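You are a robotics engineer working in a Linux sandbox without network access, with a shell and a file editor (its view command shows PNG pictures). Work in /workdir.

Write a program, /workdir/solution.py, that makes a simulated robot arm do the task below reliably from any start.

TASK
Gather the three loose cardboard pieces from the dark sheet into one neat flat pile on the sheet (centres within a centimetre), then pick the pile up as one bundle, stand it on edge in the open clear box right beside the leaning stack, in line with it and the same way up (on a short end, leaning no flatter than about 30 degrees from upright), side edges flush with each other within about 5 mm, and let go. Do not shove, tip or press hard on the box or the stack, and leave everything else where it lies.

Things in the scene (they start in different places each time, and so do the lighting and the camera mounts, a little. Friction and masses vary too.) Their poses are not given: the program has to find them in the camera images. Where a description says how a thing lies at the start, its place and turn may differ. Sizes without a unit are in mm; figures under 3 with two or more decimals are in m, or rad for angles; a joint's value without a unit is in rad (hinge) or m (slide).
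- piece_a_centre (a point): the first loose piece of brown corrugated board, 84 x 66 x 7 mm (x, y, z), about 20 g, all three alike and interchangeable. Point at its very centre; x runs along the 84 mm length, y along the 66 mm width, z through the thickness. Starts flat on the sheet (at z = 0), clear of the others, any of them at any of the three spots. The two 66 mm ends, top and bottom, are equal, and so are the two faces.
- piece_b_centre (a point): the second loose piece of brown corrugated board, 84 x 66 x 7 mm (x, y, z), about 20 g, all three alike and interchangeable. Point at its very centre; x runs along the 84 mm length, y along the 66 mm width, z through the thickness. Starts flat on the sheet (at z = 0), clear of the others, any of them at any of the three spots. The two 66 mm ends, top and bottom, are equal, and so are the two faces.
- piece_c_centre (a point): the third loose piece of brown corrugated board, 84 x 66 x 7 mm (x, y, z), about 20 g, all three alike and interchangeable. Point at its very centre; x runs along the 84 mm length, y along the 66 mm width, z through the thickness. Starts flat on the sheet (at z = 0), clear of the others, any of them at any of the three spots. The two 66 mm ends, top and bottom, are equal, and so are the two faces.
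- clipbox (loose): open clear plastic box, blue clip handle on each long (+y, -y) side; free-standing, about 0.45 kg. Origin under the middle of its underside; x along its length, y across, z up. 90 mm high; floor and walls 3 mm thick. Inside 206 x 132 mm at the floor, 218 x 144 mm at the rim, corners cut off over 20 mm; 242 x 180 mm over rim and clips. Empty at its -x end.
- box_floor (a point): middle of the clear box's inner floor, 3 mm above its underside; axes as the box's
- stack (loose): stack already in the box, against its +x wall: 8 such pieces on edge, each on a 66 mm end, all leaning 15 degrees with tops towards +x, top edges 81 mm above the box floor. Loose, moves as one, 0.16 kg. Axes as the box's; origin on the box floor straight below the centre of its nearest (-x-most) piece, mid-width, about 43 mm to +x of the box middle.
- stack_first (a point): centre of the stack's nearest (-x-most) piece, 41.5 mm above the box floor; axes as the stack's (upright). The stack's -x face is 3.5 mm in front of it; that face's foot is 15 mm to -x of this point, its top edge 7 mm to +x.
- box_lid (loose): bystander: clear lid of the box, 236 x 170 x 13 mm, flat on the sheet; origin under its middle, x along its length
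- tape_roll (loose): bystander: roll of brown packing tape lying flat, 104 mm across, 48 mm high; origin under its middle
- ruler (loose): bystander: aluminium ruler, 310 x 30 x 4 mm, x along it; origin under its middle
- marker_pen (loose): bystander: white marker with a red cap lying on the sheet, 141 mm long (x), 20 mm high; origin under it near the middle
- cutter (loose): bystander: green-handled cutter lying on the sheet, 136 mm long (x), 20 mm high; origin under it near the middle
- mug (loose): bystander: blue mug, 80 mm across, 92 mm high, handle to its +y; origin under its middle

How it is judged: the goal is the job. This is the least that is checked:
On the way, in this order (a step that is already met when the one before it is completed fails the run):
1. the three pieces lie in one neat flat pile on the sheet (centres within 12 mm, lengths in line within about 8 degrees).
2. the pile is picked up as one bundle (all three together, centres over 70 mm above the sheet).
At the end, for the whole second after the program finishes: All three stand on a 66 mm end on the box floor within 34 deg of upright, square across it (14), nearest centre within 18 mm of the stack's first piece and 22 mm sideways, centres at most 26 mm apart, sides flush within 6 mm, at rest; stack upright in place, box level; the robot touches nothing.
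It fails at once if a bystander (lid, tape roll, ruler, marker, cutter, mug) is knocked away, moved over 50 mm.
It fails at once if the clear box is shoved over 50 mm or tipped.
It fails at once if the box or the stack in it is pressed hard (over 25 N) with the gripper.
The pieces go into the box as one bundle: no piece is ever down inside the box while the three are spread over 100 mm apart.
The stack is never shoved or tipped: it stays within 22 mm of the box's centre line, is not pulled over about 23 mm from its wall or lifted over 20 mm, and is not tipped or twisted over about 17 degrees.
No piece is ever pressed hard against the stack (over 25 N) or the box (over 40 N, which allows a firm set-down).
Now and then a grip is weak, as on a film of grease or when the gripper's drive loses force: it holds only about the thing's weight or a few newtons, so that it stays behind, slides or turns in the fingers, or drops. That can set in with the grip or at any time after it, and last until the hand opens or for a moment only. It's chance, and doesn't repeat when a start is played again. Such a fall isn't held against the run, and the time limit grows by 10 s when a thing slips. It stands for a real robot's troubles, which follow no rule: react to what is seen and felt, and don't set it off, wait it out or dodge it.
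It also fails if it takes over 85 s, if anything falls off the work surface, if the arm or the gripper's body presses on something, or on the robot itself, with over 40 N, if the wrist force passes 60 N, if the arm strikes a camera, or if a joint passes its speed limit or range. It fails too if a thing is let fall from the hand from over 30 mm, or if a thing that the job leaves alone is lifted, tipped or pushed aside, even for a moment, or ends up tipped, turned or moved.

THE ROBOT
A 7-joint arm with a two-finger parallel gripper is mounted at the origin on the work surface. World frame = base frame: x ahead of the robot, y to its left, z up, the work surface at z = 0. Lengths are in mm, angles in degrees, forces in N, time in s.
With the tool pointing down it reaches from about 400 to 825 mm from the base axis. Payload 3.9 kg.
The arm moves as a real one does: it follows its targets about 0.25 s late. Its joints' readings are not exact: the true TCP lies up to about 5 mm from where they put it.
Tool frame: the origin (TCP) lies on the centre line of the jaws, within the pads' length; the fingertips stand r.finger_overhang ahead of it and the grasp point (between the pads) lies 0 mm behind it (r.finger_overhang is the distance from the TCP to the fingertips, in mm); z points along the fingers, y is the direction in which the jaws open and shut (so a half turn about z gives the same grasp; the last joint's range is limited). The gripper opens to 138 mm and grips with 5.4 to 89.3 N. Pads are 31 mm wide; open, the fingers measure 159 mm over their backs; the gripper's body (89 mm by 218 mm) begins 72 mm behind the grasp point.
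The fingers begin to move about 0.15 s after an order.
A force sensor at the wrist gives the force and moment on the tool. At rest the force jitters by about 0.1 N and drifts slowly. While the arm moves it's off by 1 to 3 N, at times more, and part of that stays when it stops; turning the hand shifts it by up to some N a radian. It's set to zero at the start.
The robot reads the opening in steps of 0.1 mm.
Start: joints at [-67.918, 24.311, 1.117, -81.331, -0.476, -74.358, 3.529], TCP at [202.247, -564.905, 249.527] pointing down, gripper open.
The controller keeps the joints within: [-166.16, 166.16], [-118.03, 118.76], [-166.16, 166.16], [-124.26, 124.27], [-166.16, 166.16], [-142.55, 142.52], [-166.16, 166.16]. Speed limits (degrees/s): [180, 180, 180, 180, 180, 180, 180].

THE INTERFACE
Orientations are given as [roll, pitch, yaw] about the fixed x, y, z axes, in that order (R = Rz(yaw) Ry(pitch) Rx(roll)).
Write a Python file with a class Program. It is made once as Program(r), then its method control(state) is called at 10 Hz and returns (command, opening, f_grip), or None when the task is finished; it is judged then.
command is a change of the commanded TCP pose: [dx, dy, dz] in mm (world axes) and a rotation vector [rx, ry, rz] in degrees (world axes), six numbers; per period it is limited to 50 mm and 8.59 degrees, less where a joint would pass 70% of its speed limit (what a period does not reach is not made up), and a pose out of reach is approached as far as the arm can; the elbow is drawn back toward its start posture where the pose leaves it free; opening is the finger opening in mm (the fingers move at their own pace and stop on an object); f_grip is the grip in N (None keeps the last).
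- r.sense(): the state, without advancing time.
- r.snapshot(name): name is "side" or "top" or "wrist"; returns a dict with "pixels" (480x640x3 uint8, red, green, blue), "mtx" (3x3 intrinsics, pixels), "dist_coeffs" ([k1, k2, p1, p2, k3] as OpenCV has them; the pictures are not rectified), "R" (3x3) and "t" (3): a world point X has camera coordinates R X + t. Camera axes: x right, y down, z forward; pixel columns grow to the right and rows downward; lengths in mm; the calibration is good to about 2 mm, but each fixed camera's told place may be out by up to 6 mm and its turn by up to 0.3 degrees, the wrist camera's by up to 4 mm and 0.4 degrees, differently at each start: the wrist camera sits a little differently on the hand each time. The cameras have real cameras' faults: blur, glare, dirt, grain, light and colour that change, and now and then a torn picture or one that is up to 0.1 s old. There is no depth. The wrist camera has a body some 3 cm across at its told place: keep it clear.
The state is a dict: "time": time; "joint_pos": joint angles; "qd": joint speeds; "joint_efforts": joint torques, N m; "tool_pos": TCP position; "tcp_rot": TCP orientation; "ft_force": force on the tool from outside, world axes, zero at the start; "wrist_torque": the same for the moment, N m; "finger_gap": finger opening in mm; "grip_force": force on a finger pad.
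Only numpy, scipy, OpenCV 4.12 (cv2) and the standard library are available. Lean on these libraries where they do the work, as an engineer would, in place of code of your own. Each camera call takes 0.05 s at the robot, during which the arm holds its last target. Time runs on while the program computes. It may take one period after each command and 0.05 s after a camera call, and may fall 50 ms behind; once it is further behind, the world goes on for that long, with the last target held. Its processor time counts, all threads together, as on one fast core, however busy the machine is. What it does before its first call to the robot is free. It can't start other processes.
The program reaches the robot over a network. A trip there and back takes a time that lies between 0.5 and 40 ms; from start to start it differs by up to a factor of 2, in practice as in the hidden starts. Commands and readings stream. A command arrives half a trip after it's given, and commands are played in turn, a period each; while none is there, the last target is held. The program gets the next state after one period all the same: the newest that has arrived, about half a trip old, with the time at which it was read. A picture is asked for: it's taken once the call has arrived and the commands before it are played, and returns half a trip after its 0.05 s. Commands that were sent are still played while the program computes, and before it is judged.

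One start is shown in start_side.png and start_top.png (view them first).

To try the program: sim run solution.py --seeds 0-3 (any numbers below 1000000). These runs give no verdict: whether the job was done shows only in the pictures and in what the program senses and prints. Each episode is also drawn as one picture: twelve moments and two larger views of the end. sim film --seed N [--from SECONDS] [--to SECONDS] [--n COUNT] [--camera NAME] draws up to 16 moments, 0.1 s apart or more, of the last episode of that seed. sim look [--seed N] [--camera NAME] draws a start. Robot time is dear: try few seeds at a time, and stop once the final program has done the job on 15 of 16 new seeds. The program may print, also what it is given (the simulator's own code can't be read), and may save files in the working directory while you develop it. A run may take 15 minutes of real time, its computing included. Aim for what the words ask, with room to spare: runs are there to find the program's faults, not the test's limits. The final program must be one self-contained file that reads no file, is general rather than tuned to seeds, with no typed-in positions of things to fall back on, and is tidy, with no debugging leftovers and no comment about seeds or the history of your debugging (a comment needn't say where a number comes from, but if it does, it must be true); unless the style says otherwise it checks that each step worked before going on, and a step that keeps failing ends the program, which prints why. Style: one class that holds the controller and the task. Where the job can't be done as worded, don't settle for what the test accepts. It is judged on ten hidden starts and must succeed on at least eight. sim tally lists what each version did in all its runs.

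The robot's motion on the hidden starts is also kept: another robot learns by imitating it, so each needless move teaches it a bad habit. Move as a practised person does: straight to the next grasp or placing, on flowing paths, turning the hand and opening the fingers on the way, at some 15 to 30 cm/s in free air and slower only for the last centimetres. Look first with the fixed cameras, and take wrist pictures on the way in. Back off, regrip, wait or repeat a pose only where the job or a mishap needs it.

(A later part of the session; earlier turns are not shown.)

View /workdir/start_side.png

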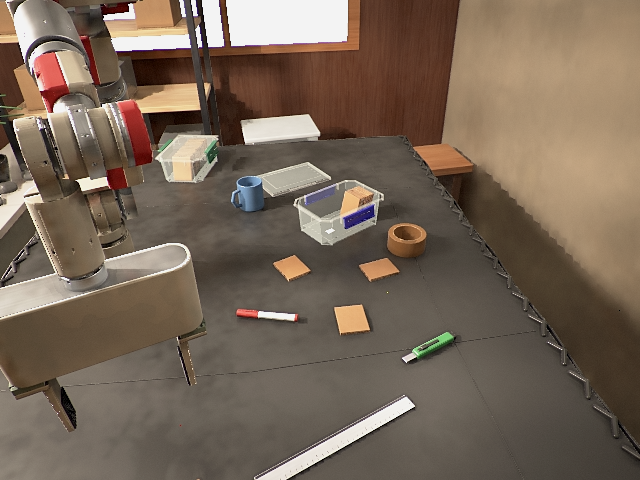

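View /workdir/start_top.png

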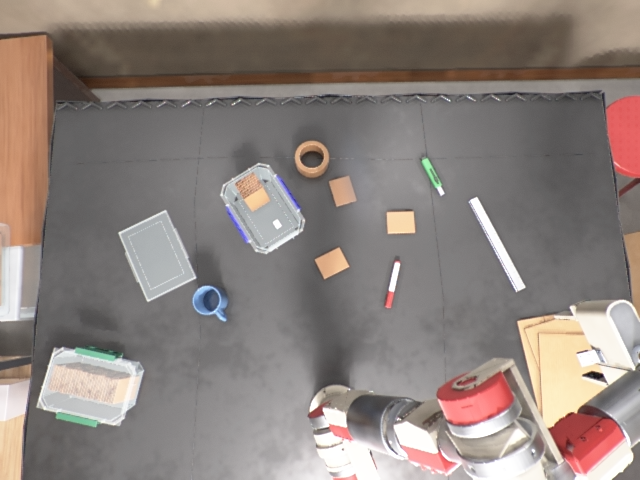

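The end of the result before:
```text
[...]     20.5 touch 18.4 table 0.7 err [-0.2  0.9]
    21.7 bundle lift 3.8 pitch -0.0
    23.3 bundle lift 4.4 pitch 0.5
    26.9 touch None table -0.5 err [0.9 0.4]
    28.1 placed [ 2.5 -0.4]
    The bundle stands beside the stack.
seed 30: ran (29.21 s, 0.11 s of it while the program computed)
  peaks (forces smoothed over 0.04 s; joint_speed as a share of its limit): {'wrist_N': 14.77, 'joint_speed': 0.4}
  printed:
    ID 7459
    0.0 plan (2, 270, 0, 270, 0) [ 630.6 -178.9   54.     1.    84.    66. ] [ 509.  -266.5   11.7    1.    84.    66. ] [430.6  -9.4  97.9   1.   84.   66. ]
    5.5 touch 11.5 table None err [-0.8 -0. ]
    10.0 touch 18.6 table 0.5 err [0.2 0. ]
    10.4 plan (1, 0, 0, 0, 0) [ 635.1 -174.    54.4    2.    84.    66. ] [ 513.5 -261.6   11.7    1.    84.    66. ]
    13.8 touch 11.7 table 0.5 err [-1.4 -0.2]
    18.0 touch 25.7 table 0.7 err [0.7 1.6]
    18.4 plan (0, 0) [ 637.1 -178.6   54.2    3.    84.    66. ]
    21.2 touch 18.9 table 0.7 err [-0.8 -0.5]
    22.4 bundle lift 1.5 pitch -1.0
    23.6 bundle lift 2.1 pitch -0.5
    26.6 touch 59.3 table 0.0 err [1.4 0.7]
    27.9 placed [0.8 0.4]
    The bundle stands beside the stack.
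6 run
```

```bash
cd /workdir; python3 -m dev.grip; python3 -m dev.show 5877 14 99; python3 -m dev.show 4593 0.1 99 m2.png; python3 -m dev.tr 4593 12.5 15 | cut -c1-170;python3 -m dev.tr 1901 20.2 21.8 | cut -c1-120; python3 -m dev.tr 8959 23.8 26.6 | cut -c1-170;python3 -m dev.tr 8805 25.5 27.2 | cut -c1-120; ls pics | tail -8
```

View /workdir/m.png

View /workdir/m2.png

```text
data/r1901.pkl grip min 0.3 at 21.1 gap 65.844 83.82400000000001
data/r4593.pkl grip min 1.4 at 13.2 gap 65.596 65.968
data/r5877.pkl grip min 5.9 at 22.7 gap 65.72 66.46400000000001
data/r7459.pkl grip min 15.0 at 26.6 gap 65.72 83.82400000000001
data/r8805.pkl grip min 8.5 at 26.9 gap 65.72 83.70000000000002
data/r8959.pkl grip min 14.8 at 26.0 gap 66.216 83.94800000000001
12.56 [ 388.8 -197.8   75.5   15.    20. ] [ 24.  -65.2  -3.3] [179.8  19.8   4. ] [ 0.9 -0.5  0.4] 50 65.8 25.0 [-21.6  33.8  -1.6 -98.4  -8.9 -65.7 -22.1]
12.66 [ 381.6 -176.6   75.5   18.6   20. ] [ 24.6 -72.1  -0.4] [179.9  20.    6.4] [ 0.5 -1.4 -0.9] 50 65.8 25.0 [ -20.2   32.4   -1.4 -100.7   -9.5  -65.   -22.5]
12.76 [ 376.7 -162.4   75.5   21.    20. ] [ 23.4 -66.1   1.1] [179.9  20.    9.7] [ 1.1  0.2 -1. ] 50 65.8 25.0 [ -18.1   30.7   -1.  -103.4  -10.1  -63.8  -22.9]
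12.86 [ 375.  -157.4   75.5   21.8   20. ] [ 18.3 -49.    1.8] [179.9  20.   13.2] [ 0.9  0.6 -0.2] 50 65.8 25.0 [ -15.8   29.1   -0.6 -106.3  -10.7  -62.5  -23.1]
12.96 [ 375.5 -157.2   74.    21.8   20. ] [ 12.2 -27.7   3.7] [179.9  20.   16.8] [ 0.9  0.4 -0.1] 50 65.8 25.0 [ -13.3   27.6   -0.2 -108.9  -11.3  -61.3  -23.3]
13.06 [ 376.7 -156.9   69.7   21.9   20. ] [  7.2 -11.4   8. ] [-179.9   19.9   19.6] [ 1.   2.1 -0.2] 50 65.8 25.0 [ -11.4   26.6    0.2 -110.7  -11.6  -60.5  -23.6]
13.21 [ 378.2 -156.8   63.    22.    20. ] [ 0.5 -3.3 13.1] [180.   19.9  21.2] [0.9 0.9 0.1] 50 66.0 1.4 [ -10.3   26.     0.2 -112.2  -12.   -59.6  -23.6]
13.37 [ 380.1 -156.6   54.9   22.    20. ] [-2.2 -0.9 18.7] [179.9  19.8  21.8] [ 1.1  0.6 -0.4] 50 65.6 25.0 [  -9.9   26.     0.2 -112.7  -12.1  -59.   -23.6]
13.47 [ 382.5 -155.8   46.2   21.9   20. ] [-3.3 -0.9 25.2] [179.9  19.6  22. ] [0.9 0.6 0.6] 50 65.6 25.0 [  -9.8   26.1    0.2 -112.8  -12.2  -58.5  -23.6]
13.57 [ 385.1 -154.7   38.    21.9   20. ] [-4.8 -1.1 27.4] [179.9  19.7  22.1] [0.8 0.3 0.3] 50 65.6 25.0 [  -9.6   26.8    0.1 -112.9  -12.2  -57.8  -23.5]
13.67 [ 387.2 -153.8   31.4   21.9   20. ] [-6.1 -2.2 26.4] [180.   19.8  22. ] [ 1.1  0.1 -0.2] 50 65.6 25.0 [  -9.4   27.7   -0.1 -113.   -12.2  -57.   -23.4]
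13.77 [ 388.7 -153.2   27.1   21.9   20. ] [-6.  -2.5 22.5] [180.   19.9  22. ] [ 1.1  0.8 -0.2] 50 65.6 25.0 [  -9.2   28.7   -0.4 -113.   -12.2  -56.1  -23.1]
13.87 [ 389.2 -153.    25.5   21.9   20. ] [-5.1 -2.  16. ] [-180.   20.   22.] [ 1.4  0.5 -0.4] 50 65.6 25.0 [  -8.9   29.6   -0.6 -113.   -12.2  -55.3  -22.9]
13.97 [ 389.2 -153.    25.5   21.9   20. ] [-3.9 -1.4  9.2] [-180.    20.1   22. ] [ 1.9  0.8 -0.8] 50 65.6 25.0 [  -8.6   30.4   -0.7 -113.   -12.2  -54.6  -22.7]
14.07 [ 389.2 -153.    25.5   21.9   20. ] [-3.3 -1.   4.5] [-180.    20.2   22. ] [1.2 0.6 1.3] 50 65.6 25.0 [  -8.4   31.    -0.9 -113.   -12.2  -54.1  -22.6]
14.17 [ 389.2 -153.    29.4   21.9   20. ] [-3.5 -1.1 -1. ] [-180.    20.3   21.9] [ 0.4  0.8 10.2] 50 65.6 26.2 [  -8.2   31.3   -1.2 -112.9  -12.1  -54.   -22.6]
14.27 [ 389.2 -153.    29.4   21.9   20. ] [-3.6 -1.  -1.5] [180.   20.4  21.9] [ 1.6  1.6 15. ] 91 65.6 28.5 [  -8.    31.4   -1.4 -112.9  -12.   -53.9  -22.6]
14.37 [ 389.2 -153.    29.4   21.9   20. ] [-3.6 -1.  -1.4] [180.   20.4  21.9] [ 0.7  0.8 11.8] 91 65.6 27.4 [  -7.9   31.4   -1.6 -112.9  -11.9  -53.9  -22.7]
14.47 [ 389.2 -153.    29.4   21.9   20. ] [-3.5 -0.4 -1.8] [180.   20.3  21.7] [-0.7  1.2  5.4] 91 71.4 1.9 [  -7.8   31.4   -1.7 -112.8  -11.7  -53.8  -22.6]
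14.57 [ 389.2 -153.    29.4   21.9   20. ] [-3.3  0.3 -1.8] [-180.    20.2   21.7] [0.3 0.5 1. ] 88 88.5 0.3 [  -7.6   31.4   -1.8 -112.8  -11.5  -53.8  -22.8]
14.67 [ 389.2 -153.    29.4   21.9   20. ] [-1.6  0.1 -1.2] [180.   20.1  21.8] [1.  0.6 0.9] 88 91.4 0.2 [  -7.5   31.4   -2.  -112.6  -11.4  -53.8  -22.9]
14.77 [ 389.2 -153.    33.6   21.9   20. ] [-0.7 -0.  -4.9] [180.   20.   21.8] [1.3 0.5 0.3] 88 89.7 0.1 [  -7.4   31.4   -2.2 -112.5  -11.3  -53.8  -23.1]
14.87 [ 389.2 -153.    45.7   21.9   20. ] [ -0.4   0.1 -16.6] [180.   20.   21.8] [ 1.2  0.9 -0.1] 88 88.7 0.0 [  -7.3   31.5   -2.3 -112.4  -11.2  -53.9  -23.2]
14.97 [ 388.7 -155.5   64.6   21.7   19.8] [ -0.2   2.6 -34.7] [-180.    20.1   21.9] [ 1.7  0.6 -0.1] 88 88.5 0.0 [  -7.2   31.5   -2.5 -112.3  -11.1  -54.1  -23.4]
20.26 [ 417.1 -172.9   19.1  -91.3   48. ] [ 0.1 -0.1 -1. ] [180.   48.1 -91.4] [ 0.4 -2.9  6.3] 50 92.0 3.0 [-46.   45.
20.36 [ 417.1 -172.9   19.1  -91.3   48. ] [ 0.1 -0.1 -1.1] [180.   48.2 -91.4] [ 0.6 -3.7 10.3] 50 92.0 5.2 [-46.3  45.
20.46 [ 417.1 -172.9   19.1  -91.3   48. ] [-0.9  0.2 -1.1] [179.9  48.3 -91.4] [-1.4 -3.1 10.7] 50 87.7 5.5 [-46.5  45.
20.56 [ 417.1 -172.9   19.1  -91.3   48. ] [-0.5  0.9 -1.1] [179.8  48.4 -91.4] [-0.  -2.9  9.8] 50 66.0 25.4 [-46.7  45
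20.66 [ 417.1 -172.9   19.1  -91.3   48. ] [-0.5  0.9 -1.1] [179.8  48.4 -91.4] [ 0.5 -3.5 10. ] 50 66.0 25.7 [-47.   45
20.76 [ 417.1 -172.9   22.9  -91.3   48. ] [-0.5  0.9 -4.9] [179.8  48.5 -91.4] [ 0.7 -3.7 10.1] 50 65.8 29.6 [-47.2  45
20.86 [ 417.1 -172.9   34.   -91.3   48. ] [ -0.8   2.5 -15.9] [179.8  48.6 -91.3] [ 0.2 -1.1  9.3] 50 66.0 5.5 [-47.3  
20.96 [ 417.3 -171.6   51.4  -91.    47.8] [ -1.1   1.4 -33.3] [179.8  48.7 -91.2] [ 1.2 -0.5  6.2] 50 66.0 3.3 [-47.5  
21.06 [ 418.  -167.6   73.8  -90.1   47.2] [ -2.2  -3.9 -54.3] [179.7  48.3 -91.4] [ 0.5 -0.7 -1.2] 50 66.0 0.3 [-47.6  
21.16 [ 419.3 -160.9   99.4  -88.5   46.2] [ -3.6 -12.6 -70.5] [179.6  47.9 -91.6] [ 1.  -1.1 -1.3] 50 66.0 1.0 [-47.7  
21.26 [ 419.3 -160.9   99.4  -88.5   46.2] [ -5.7 -14.7 -54.8] [179.3  47.5 -91.9] [-0.1 -2.9 -2.5] 86 57.0 0.0 [-47.7  
21.36 [ 419.3 -160.9   99.4  -88.5   46.2] [ -4.9 -10.8 -34.5] [179.4  47.1 -91.1] [ 0.3 -0.9 -0.2] 86 50.8 0.0 [-47.3  
21.46 [ 419.3 -160.9  106.1  -88.5   46.2] [ -3.7  -4.7 -24.3] [179.5  46.7 -90. ] [ 0.3 -0.6  0.4] 86 54.7 0.0 [-46.6  
21.56 [ 419.3 -160.9  124.5  -88.5   46.2] [ -1.7   2.3 -33.6] [179.7  46.6 -88.8] [-0.3 -0.4 -0.5] 86 77.0 0.0 [-46.   
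21.66 [ 419.6 -164.8  149.7  -88.5   45.2] [  0.5  10.3 -52. ] [-179.9   46.7  -88. ] [ 1.9  0.5 -0.3] 86 84.9 0.0 [-46.
21.76 [ 420.5 -176.1  174.8  -88.5   42.5] [ -1.7  18.4 -68.8] [179.8  46.4 -88.4] [ 0.2 -1.6 -0.8] 86 85.8 0.0 [-46.1  
23.84 [497.4 192.3  79.4  24.4 -15.9] [-16.5  -6.   51.4] [-179.9  -17.7   24.3] [1.6 1.2 0.4] 50 66.3 14.8 [  16.    11.9   10.3 -121.3   -5.1  -29.3    5.5]
23.94 [500.8 193.9  70.8  24.4 -15.6] [-16.7  -6.7  44. ] [-179.9  -17.1   24.4] [1.3 1.4 0.1] 50 66.3 14.8 [  16.7   14.     9.5 -121.3   -5.5  -27.9    5.7]
24.04 [502.  194.4  67.8  24.4 -15.5] [-16.4  -6.4  29.7] [-179.9  -16.2   24.5] [ 1.3  0.3 -0.2] 50 66.3 14.8 [  17.4   16.2    8.8 -121.3   -5.9  -26.6    6. ]
24.14 [502.  194.4  67.8  24.4 -15.5] [-13.5  -4.3  15.5] [-179.8  -15.5   24.5] [ 0.6  1.8 -0.4] 50 66.3 14.8 [  17.9   18.2    8.3 -121.    -6.1  -25.6    6.1]
24.24 [502.  194.4  67.8  24.4 -15.5] [-8.8 -2.8  6.9] [-179.8  -15.3   24.5] [ 1.4  1.5 -0.3] 50 66.3 14.8 [  18.5   19.6    7.6 -120.5   -6.2  -24.8    6.2]
24.34 [502.  194.4  67.8  24.4 -15.5] [-4.4 -1.8  3. ] [-179.9  -15.4   24.4] [1.7 1.1 0.1] 50 66.3 14.8 [  19.1   20.4    6.9 -120.1   -6.2  -24.4    6.1]
24.44 [502.  194.4  67.8  24.4 -15.5] [-2.  -1.3  1.3] [180.  -15.4  24.5] [ 1.1  1.2 -0.2] 50 66.3 14.8 [  19.5   20.8    6.4 -119.8   -6.1  -24.2    5.8]
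24.54 [502.  194.4  66.8  24.4 -15.5] [-1.  -0.6  1.6] [180.  -15.5  24.5] [ 0.9  1.3 -0.5] 50 66.3 14.8 [  19.9   21.     5.9 -119.6   -5.7  -24.1    5.5]
24.64 [502.  194.4  65.8  24.4 -15.5] [-0.5 -0.2  2.3] [180.  -15.5  24.5] [1.1 1.3 0.1] 50 66.3 14.8 [  20.3   21.2    5.5 -119.4   -5.3  -24.1    5.2]
24.74 [502.  194.4  64.8  24.4 -15.5] [-0.3  0.   3. ] [180.  -15.5  24.5] [1.3 1.2 0.1] 50 66.3 14.8 [  20.6   21.3    5.1 -119.3   -5.   -24.1    4.9]
24.84 [502.  194.4  63.8  24.4 -15.5] [-0.2  0.1  3.2] [180.  -15.5  24.5] [ 1.1  1.2 -0. ] 50 66.3 14.8 [  21.    21.4    4.7 -119.2   -4.6  -24.     4.6]
24.94 [502.  194.4  62.8  24.4 -15.5] [-0.1  0.1  3.4] [180.  -15.5  24.5] [ 1.2  0.9 -0.1] 50 66.3 14.8 [  21.3   21.5    4.3 -119.2   -4.3  -23.9    4.3]
25.04 [502.  194.4  61.8  24.4 -15.5] [-0.1  0.1  3.4] [-180.   -15.5   24.5] [ 0.8  1.1 -0.3] 50 66.3 14.8 [  21.5   21.7    3.9 -119.2   -4.   -23.7    4. ]
25.14 [502.  194.4  60.8  24.4 -15.5] [-0.1  0.1  3.4] [-180.   -15.5   24.4] [1.1 1.1 0.1] 50 66.3 14.8 [  21.8   21.8    3.6 -119.1   -3.7  -23.6    3.7]
25.24 [502.  194.4  59.8  24.4 -15.5] [-0.   0.1  3.4] [-180.   -15.5   24.4] [ 1.   0.9 -0.1] 50 66.3 14.8 [  22.1   22.     3.3 -119.1   -3.4  -23.5    3.4]
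25.34 [502.  194.4  58.8  24.4 -15.5] [-0.   0.   3.4] [-180.   -15.5   24.4] [ 0.9  0.9 -0. ] 50 66.3 14.8 [  22.4   22.1    2.9 -119.1   -3.1  -23.3    3.2]
25.44 [502.  194.4  57.8  24.4 -15.5] [-0.   0.   3.4] [-180.   -15.5   24.4] [0.8 1.1 0. ] 50 66.3 14.8 [  22.6   22.3    2.6 -119.    -2.8  -23.2    2.9]
25.54 [502.  194.4  56.8  24.4 -15.5] [-0.   0.   3.4] [-180.   -15.5   24.4] [ 1.2  1.  -0.4] 50 66.3 14.8 [  22.8   22.4    2.3 -119.    -2.5  -23.1    2.6]
25.64 [502.  194.4  55.8  24.4 -15.5] [0.  0.  3.4] [-180.   -15.5   24.4] [ 1.1  1.  -0.1] 50 66.3 14.8 [  23.1   22.6    2.  -119.    -2.3  -22.9    2.4]
25.74 [502.  194.4  54.8  24.4 -15.5] [0.  0.  3.4] [-180.   -15.5   24.4] [1.2 1.2 0.2] 50 66.3 14.8 [  23.3   22.7    1.8 -119.    -2.   -22.8    2.1]
25.84 [502.  194.4  53.8  24.4 -15.5] [0.  0.  3.4] [-180.   -15.5   24.4] [ 1.1  1.3 -0.2] 50 66.3 14.8 [  23.5   22.9    1.5 -119.    -1.7  -22.7    1.9]
25.94 [502.  194.4  52.8  24.4 -15.5] [0.  0.  3.4] [-180.   -15.5   24.4] [ 1.3  1.1 -0.2] 50 66.3 14.8 [  23.7   23.     1.2 -119.    -1.5  -22.6    1.7]
26.04 [502.  194.4  51.8  24.4 -15.5] [0.  0.  3.4] [-180.   -15.5   24.4] [1.1 1.1 0.1] 50 66.3 14.8 [  23.9   23.1    1.  -118.9   -1.2  -22.4    1.4]
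26.14 [502.  194.4  50.8  24.4 -15.5] [0.1 0.  3.5] [-180.   -15.5   24.4] [ 1.2  1.1 -0.2] 50 66.3 14.8 [  24.1   23.3    0.8 -118.9   -1.   -22.3    1.2]
26.24 [502.  194.4  50.8  24.4 -15.5] [0.  0.  2.5] [-180.   -15.5   24.4] [ 1.4  1.  -0.1] 50 66.3 14.8 [  24.3   23.4    0.5 -118.9   -0.8  -22.2    1. ]
26.34 [502.  194.4  50.8  24.4 -15.5] [0.1 0.  1.5] [-180.   -15.5   24.4] [1.5 1.2 0.7] 80 66.3 14.8 [  24.5   23.5    0.3 -118.9   -0.5  -22.     0.8]
26.44 [502.  194.4  50.8  24.4 -15.5] [0.4 0.2 1.2] [-180.   -15.6   24.4] [0.4 1.3 2.9] 80 66.2 24.5 [  24.6   23.6    0.1 -118.9   -0.3  -21.9    0.6]
26.54 [502.  194.4  50.8  24.4 -15.5] [0.4 0.2 0.6] [-180.   -15.6   24.3] [ 1.2  1.2 -0.2] 80 70.7 0.0 [  24.8   23.7   -0.1 -118.8   -0.1  -21.9    0.4]
25.54 [557.9 195.5  62.5  29.6 -27.5] [-0.1  0.   3.1] [-180.   -27.5   29.6] [ 0.1  0.  -0.5] 50 66.1 14.9 [  13.3   23
25.64 [557.9 195.5  61.5  29.6 -27.5] [-0.1  0.   3.2] [-180.   -27.5   29.6] [ 0.3  0.2 -0.9] 50 66.1 14.9 [  13.4   23
25.74 [557.9 195.5  60.5  29.6 -27.5] [-0.   0.   3.3] [-180.   -27.5   29.6] [ 0.5  0.1 -0.7] 50 66.1 14.9 [  13.5   23
25.84 [557.9 195.5  59.5  29.6 -27.5] [-0.   0.   3.3] [-180.   -27.5   29.6] [ 0.4  0.4 -0.6] 50 66.1 14.9 [  13.5   23
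25.94 [557.9 195.5  58.5  29.6 -27.5] [-0.   0.   3.3] [-180.   -27.5   29.6] [ 0.1  0.7 -0.8] 50 66.0 14.9 [  13.6   23
26.04 [557.9 195.5  57.5  29.6 -27.5] [0.  0.  3.3] [-180.   -27.5   29.6] [ 0.   0.1 -0.7] 50 66.0 14.9 [  13.7   23.6 
26.14 [557.9 195.5  56.5  29.6 -27.5] [0.  0.  3.4] [-180.   -27.5   29.6] [ 0.1  0.2 -0.5] 50 66.1 14.9 [  13.7   23.7 
26.24 [557.9 195.5  55.5  29.6 -27.5] [0.2 0.1 3.5] [-180.   -27.5   29.6] [-0.4  0.1  0.4] 50 66.0 14.9 [  13.8   23.9 
26.34 [557.9 195.5  54.5  29.6 -27.5] [ 0.3 -0.1  3.5] [-180.   -27.5   29.6] [-0.2 -0.1 -0.4] 50 66.0 14.9 [  13.8   24
26.44 [557.9 195.5  53.5  29.6 -27.5] [0.3 0.  3.5] [-180.   -27.5   29.6] [ 0.  -0.1  0.3] 50 66.0 14.9 [  13.9   24.1 
26.54 [557.9 195.5  52.5  29.6 -27.5] [0.6 0.2 3.8] [-179.9  -27.6   29.4] [-0.5 -0.2  2. ] 50 66.0 14.9 [  13.9   24.2 
26.64 [557.9 195.5  51.5  29.6 -27.5] [0.8 0.3 4. ] [-180.   -27.6   29.5] [ 0.7  0.5 -0.2] 50 66.0 9.8 [  14.    24.3  
26.74 [557.9 195.5  50.5  29.6 -27.5] [0.7 0.2 3.8] [-180.   -27.6   29.5] [-0.   0.6  0.4] 50 66.0 8.5 [  14.    24.4  
26.84 [557.9 195.5  49.5  29.6 -27.5] [0.9 0.4 3.9] [-180.   -27.6   29.5] [0.3 0.3 1. ] 50 66.0 8.5 [  14.    24.6    7
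26.94 [557.9 195.5  49.5  29.6 -27.5] [0.9 0.4 3. ] [-180.   -27.6   29.6] [-0.   0.4  0.7] 50 66.0 8.5 [  14.    24.7  
27.04 [557.9 195.5  49.5  29.6 -27.5] [1.  0.5 2. ] [-180.   -27.6   29.6] [-0.2  0.5  0.7] 79 66.0 8.5 [  14.1   24.8  
27.14 [557.9 195.5  49.5  29.6 -27.5] [1.  0.5 1.3] [-180.   -27.6   29.6] [-0.1  0.3  0.5] 79 66.0 8.5 [  14.1   24.9  
look_1.png
look_2.png
look_3.png
look_4.png
look_5.png
look_6.png
look_7.png
look_8.png
```

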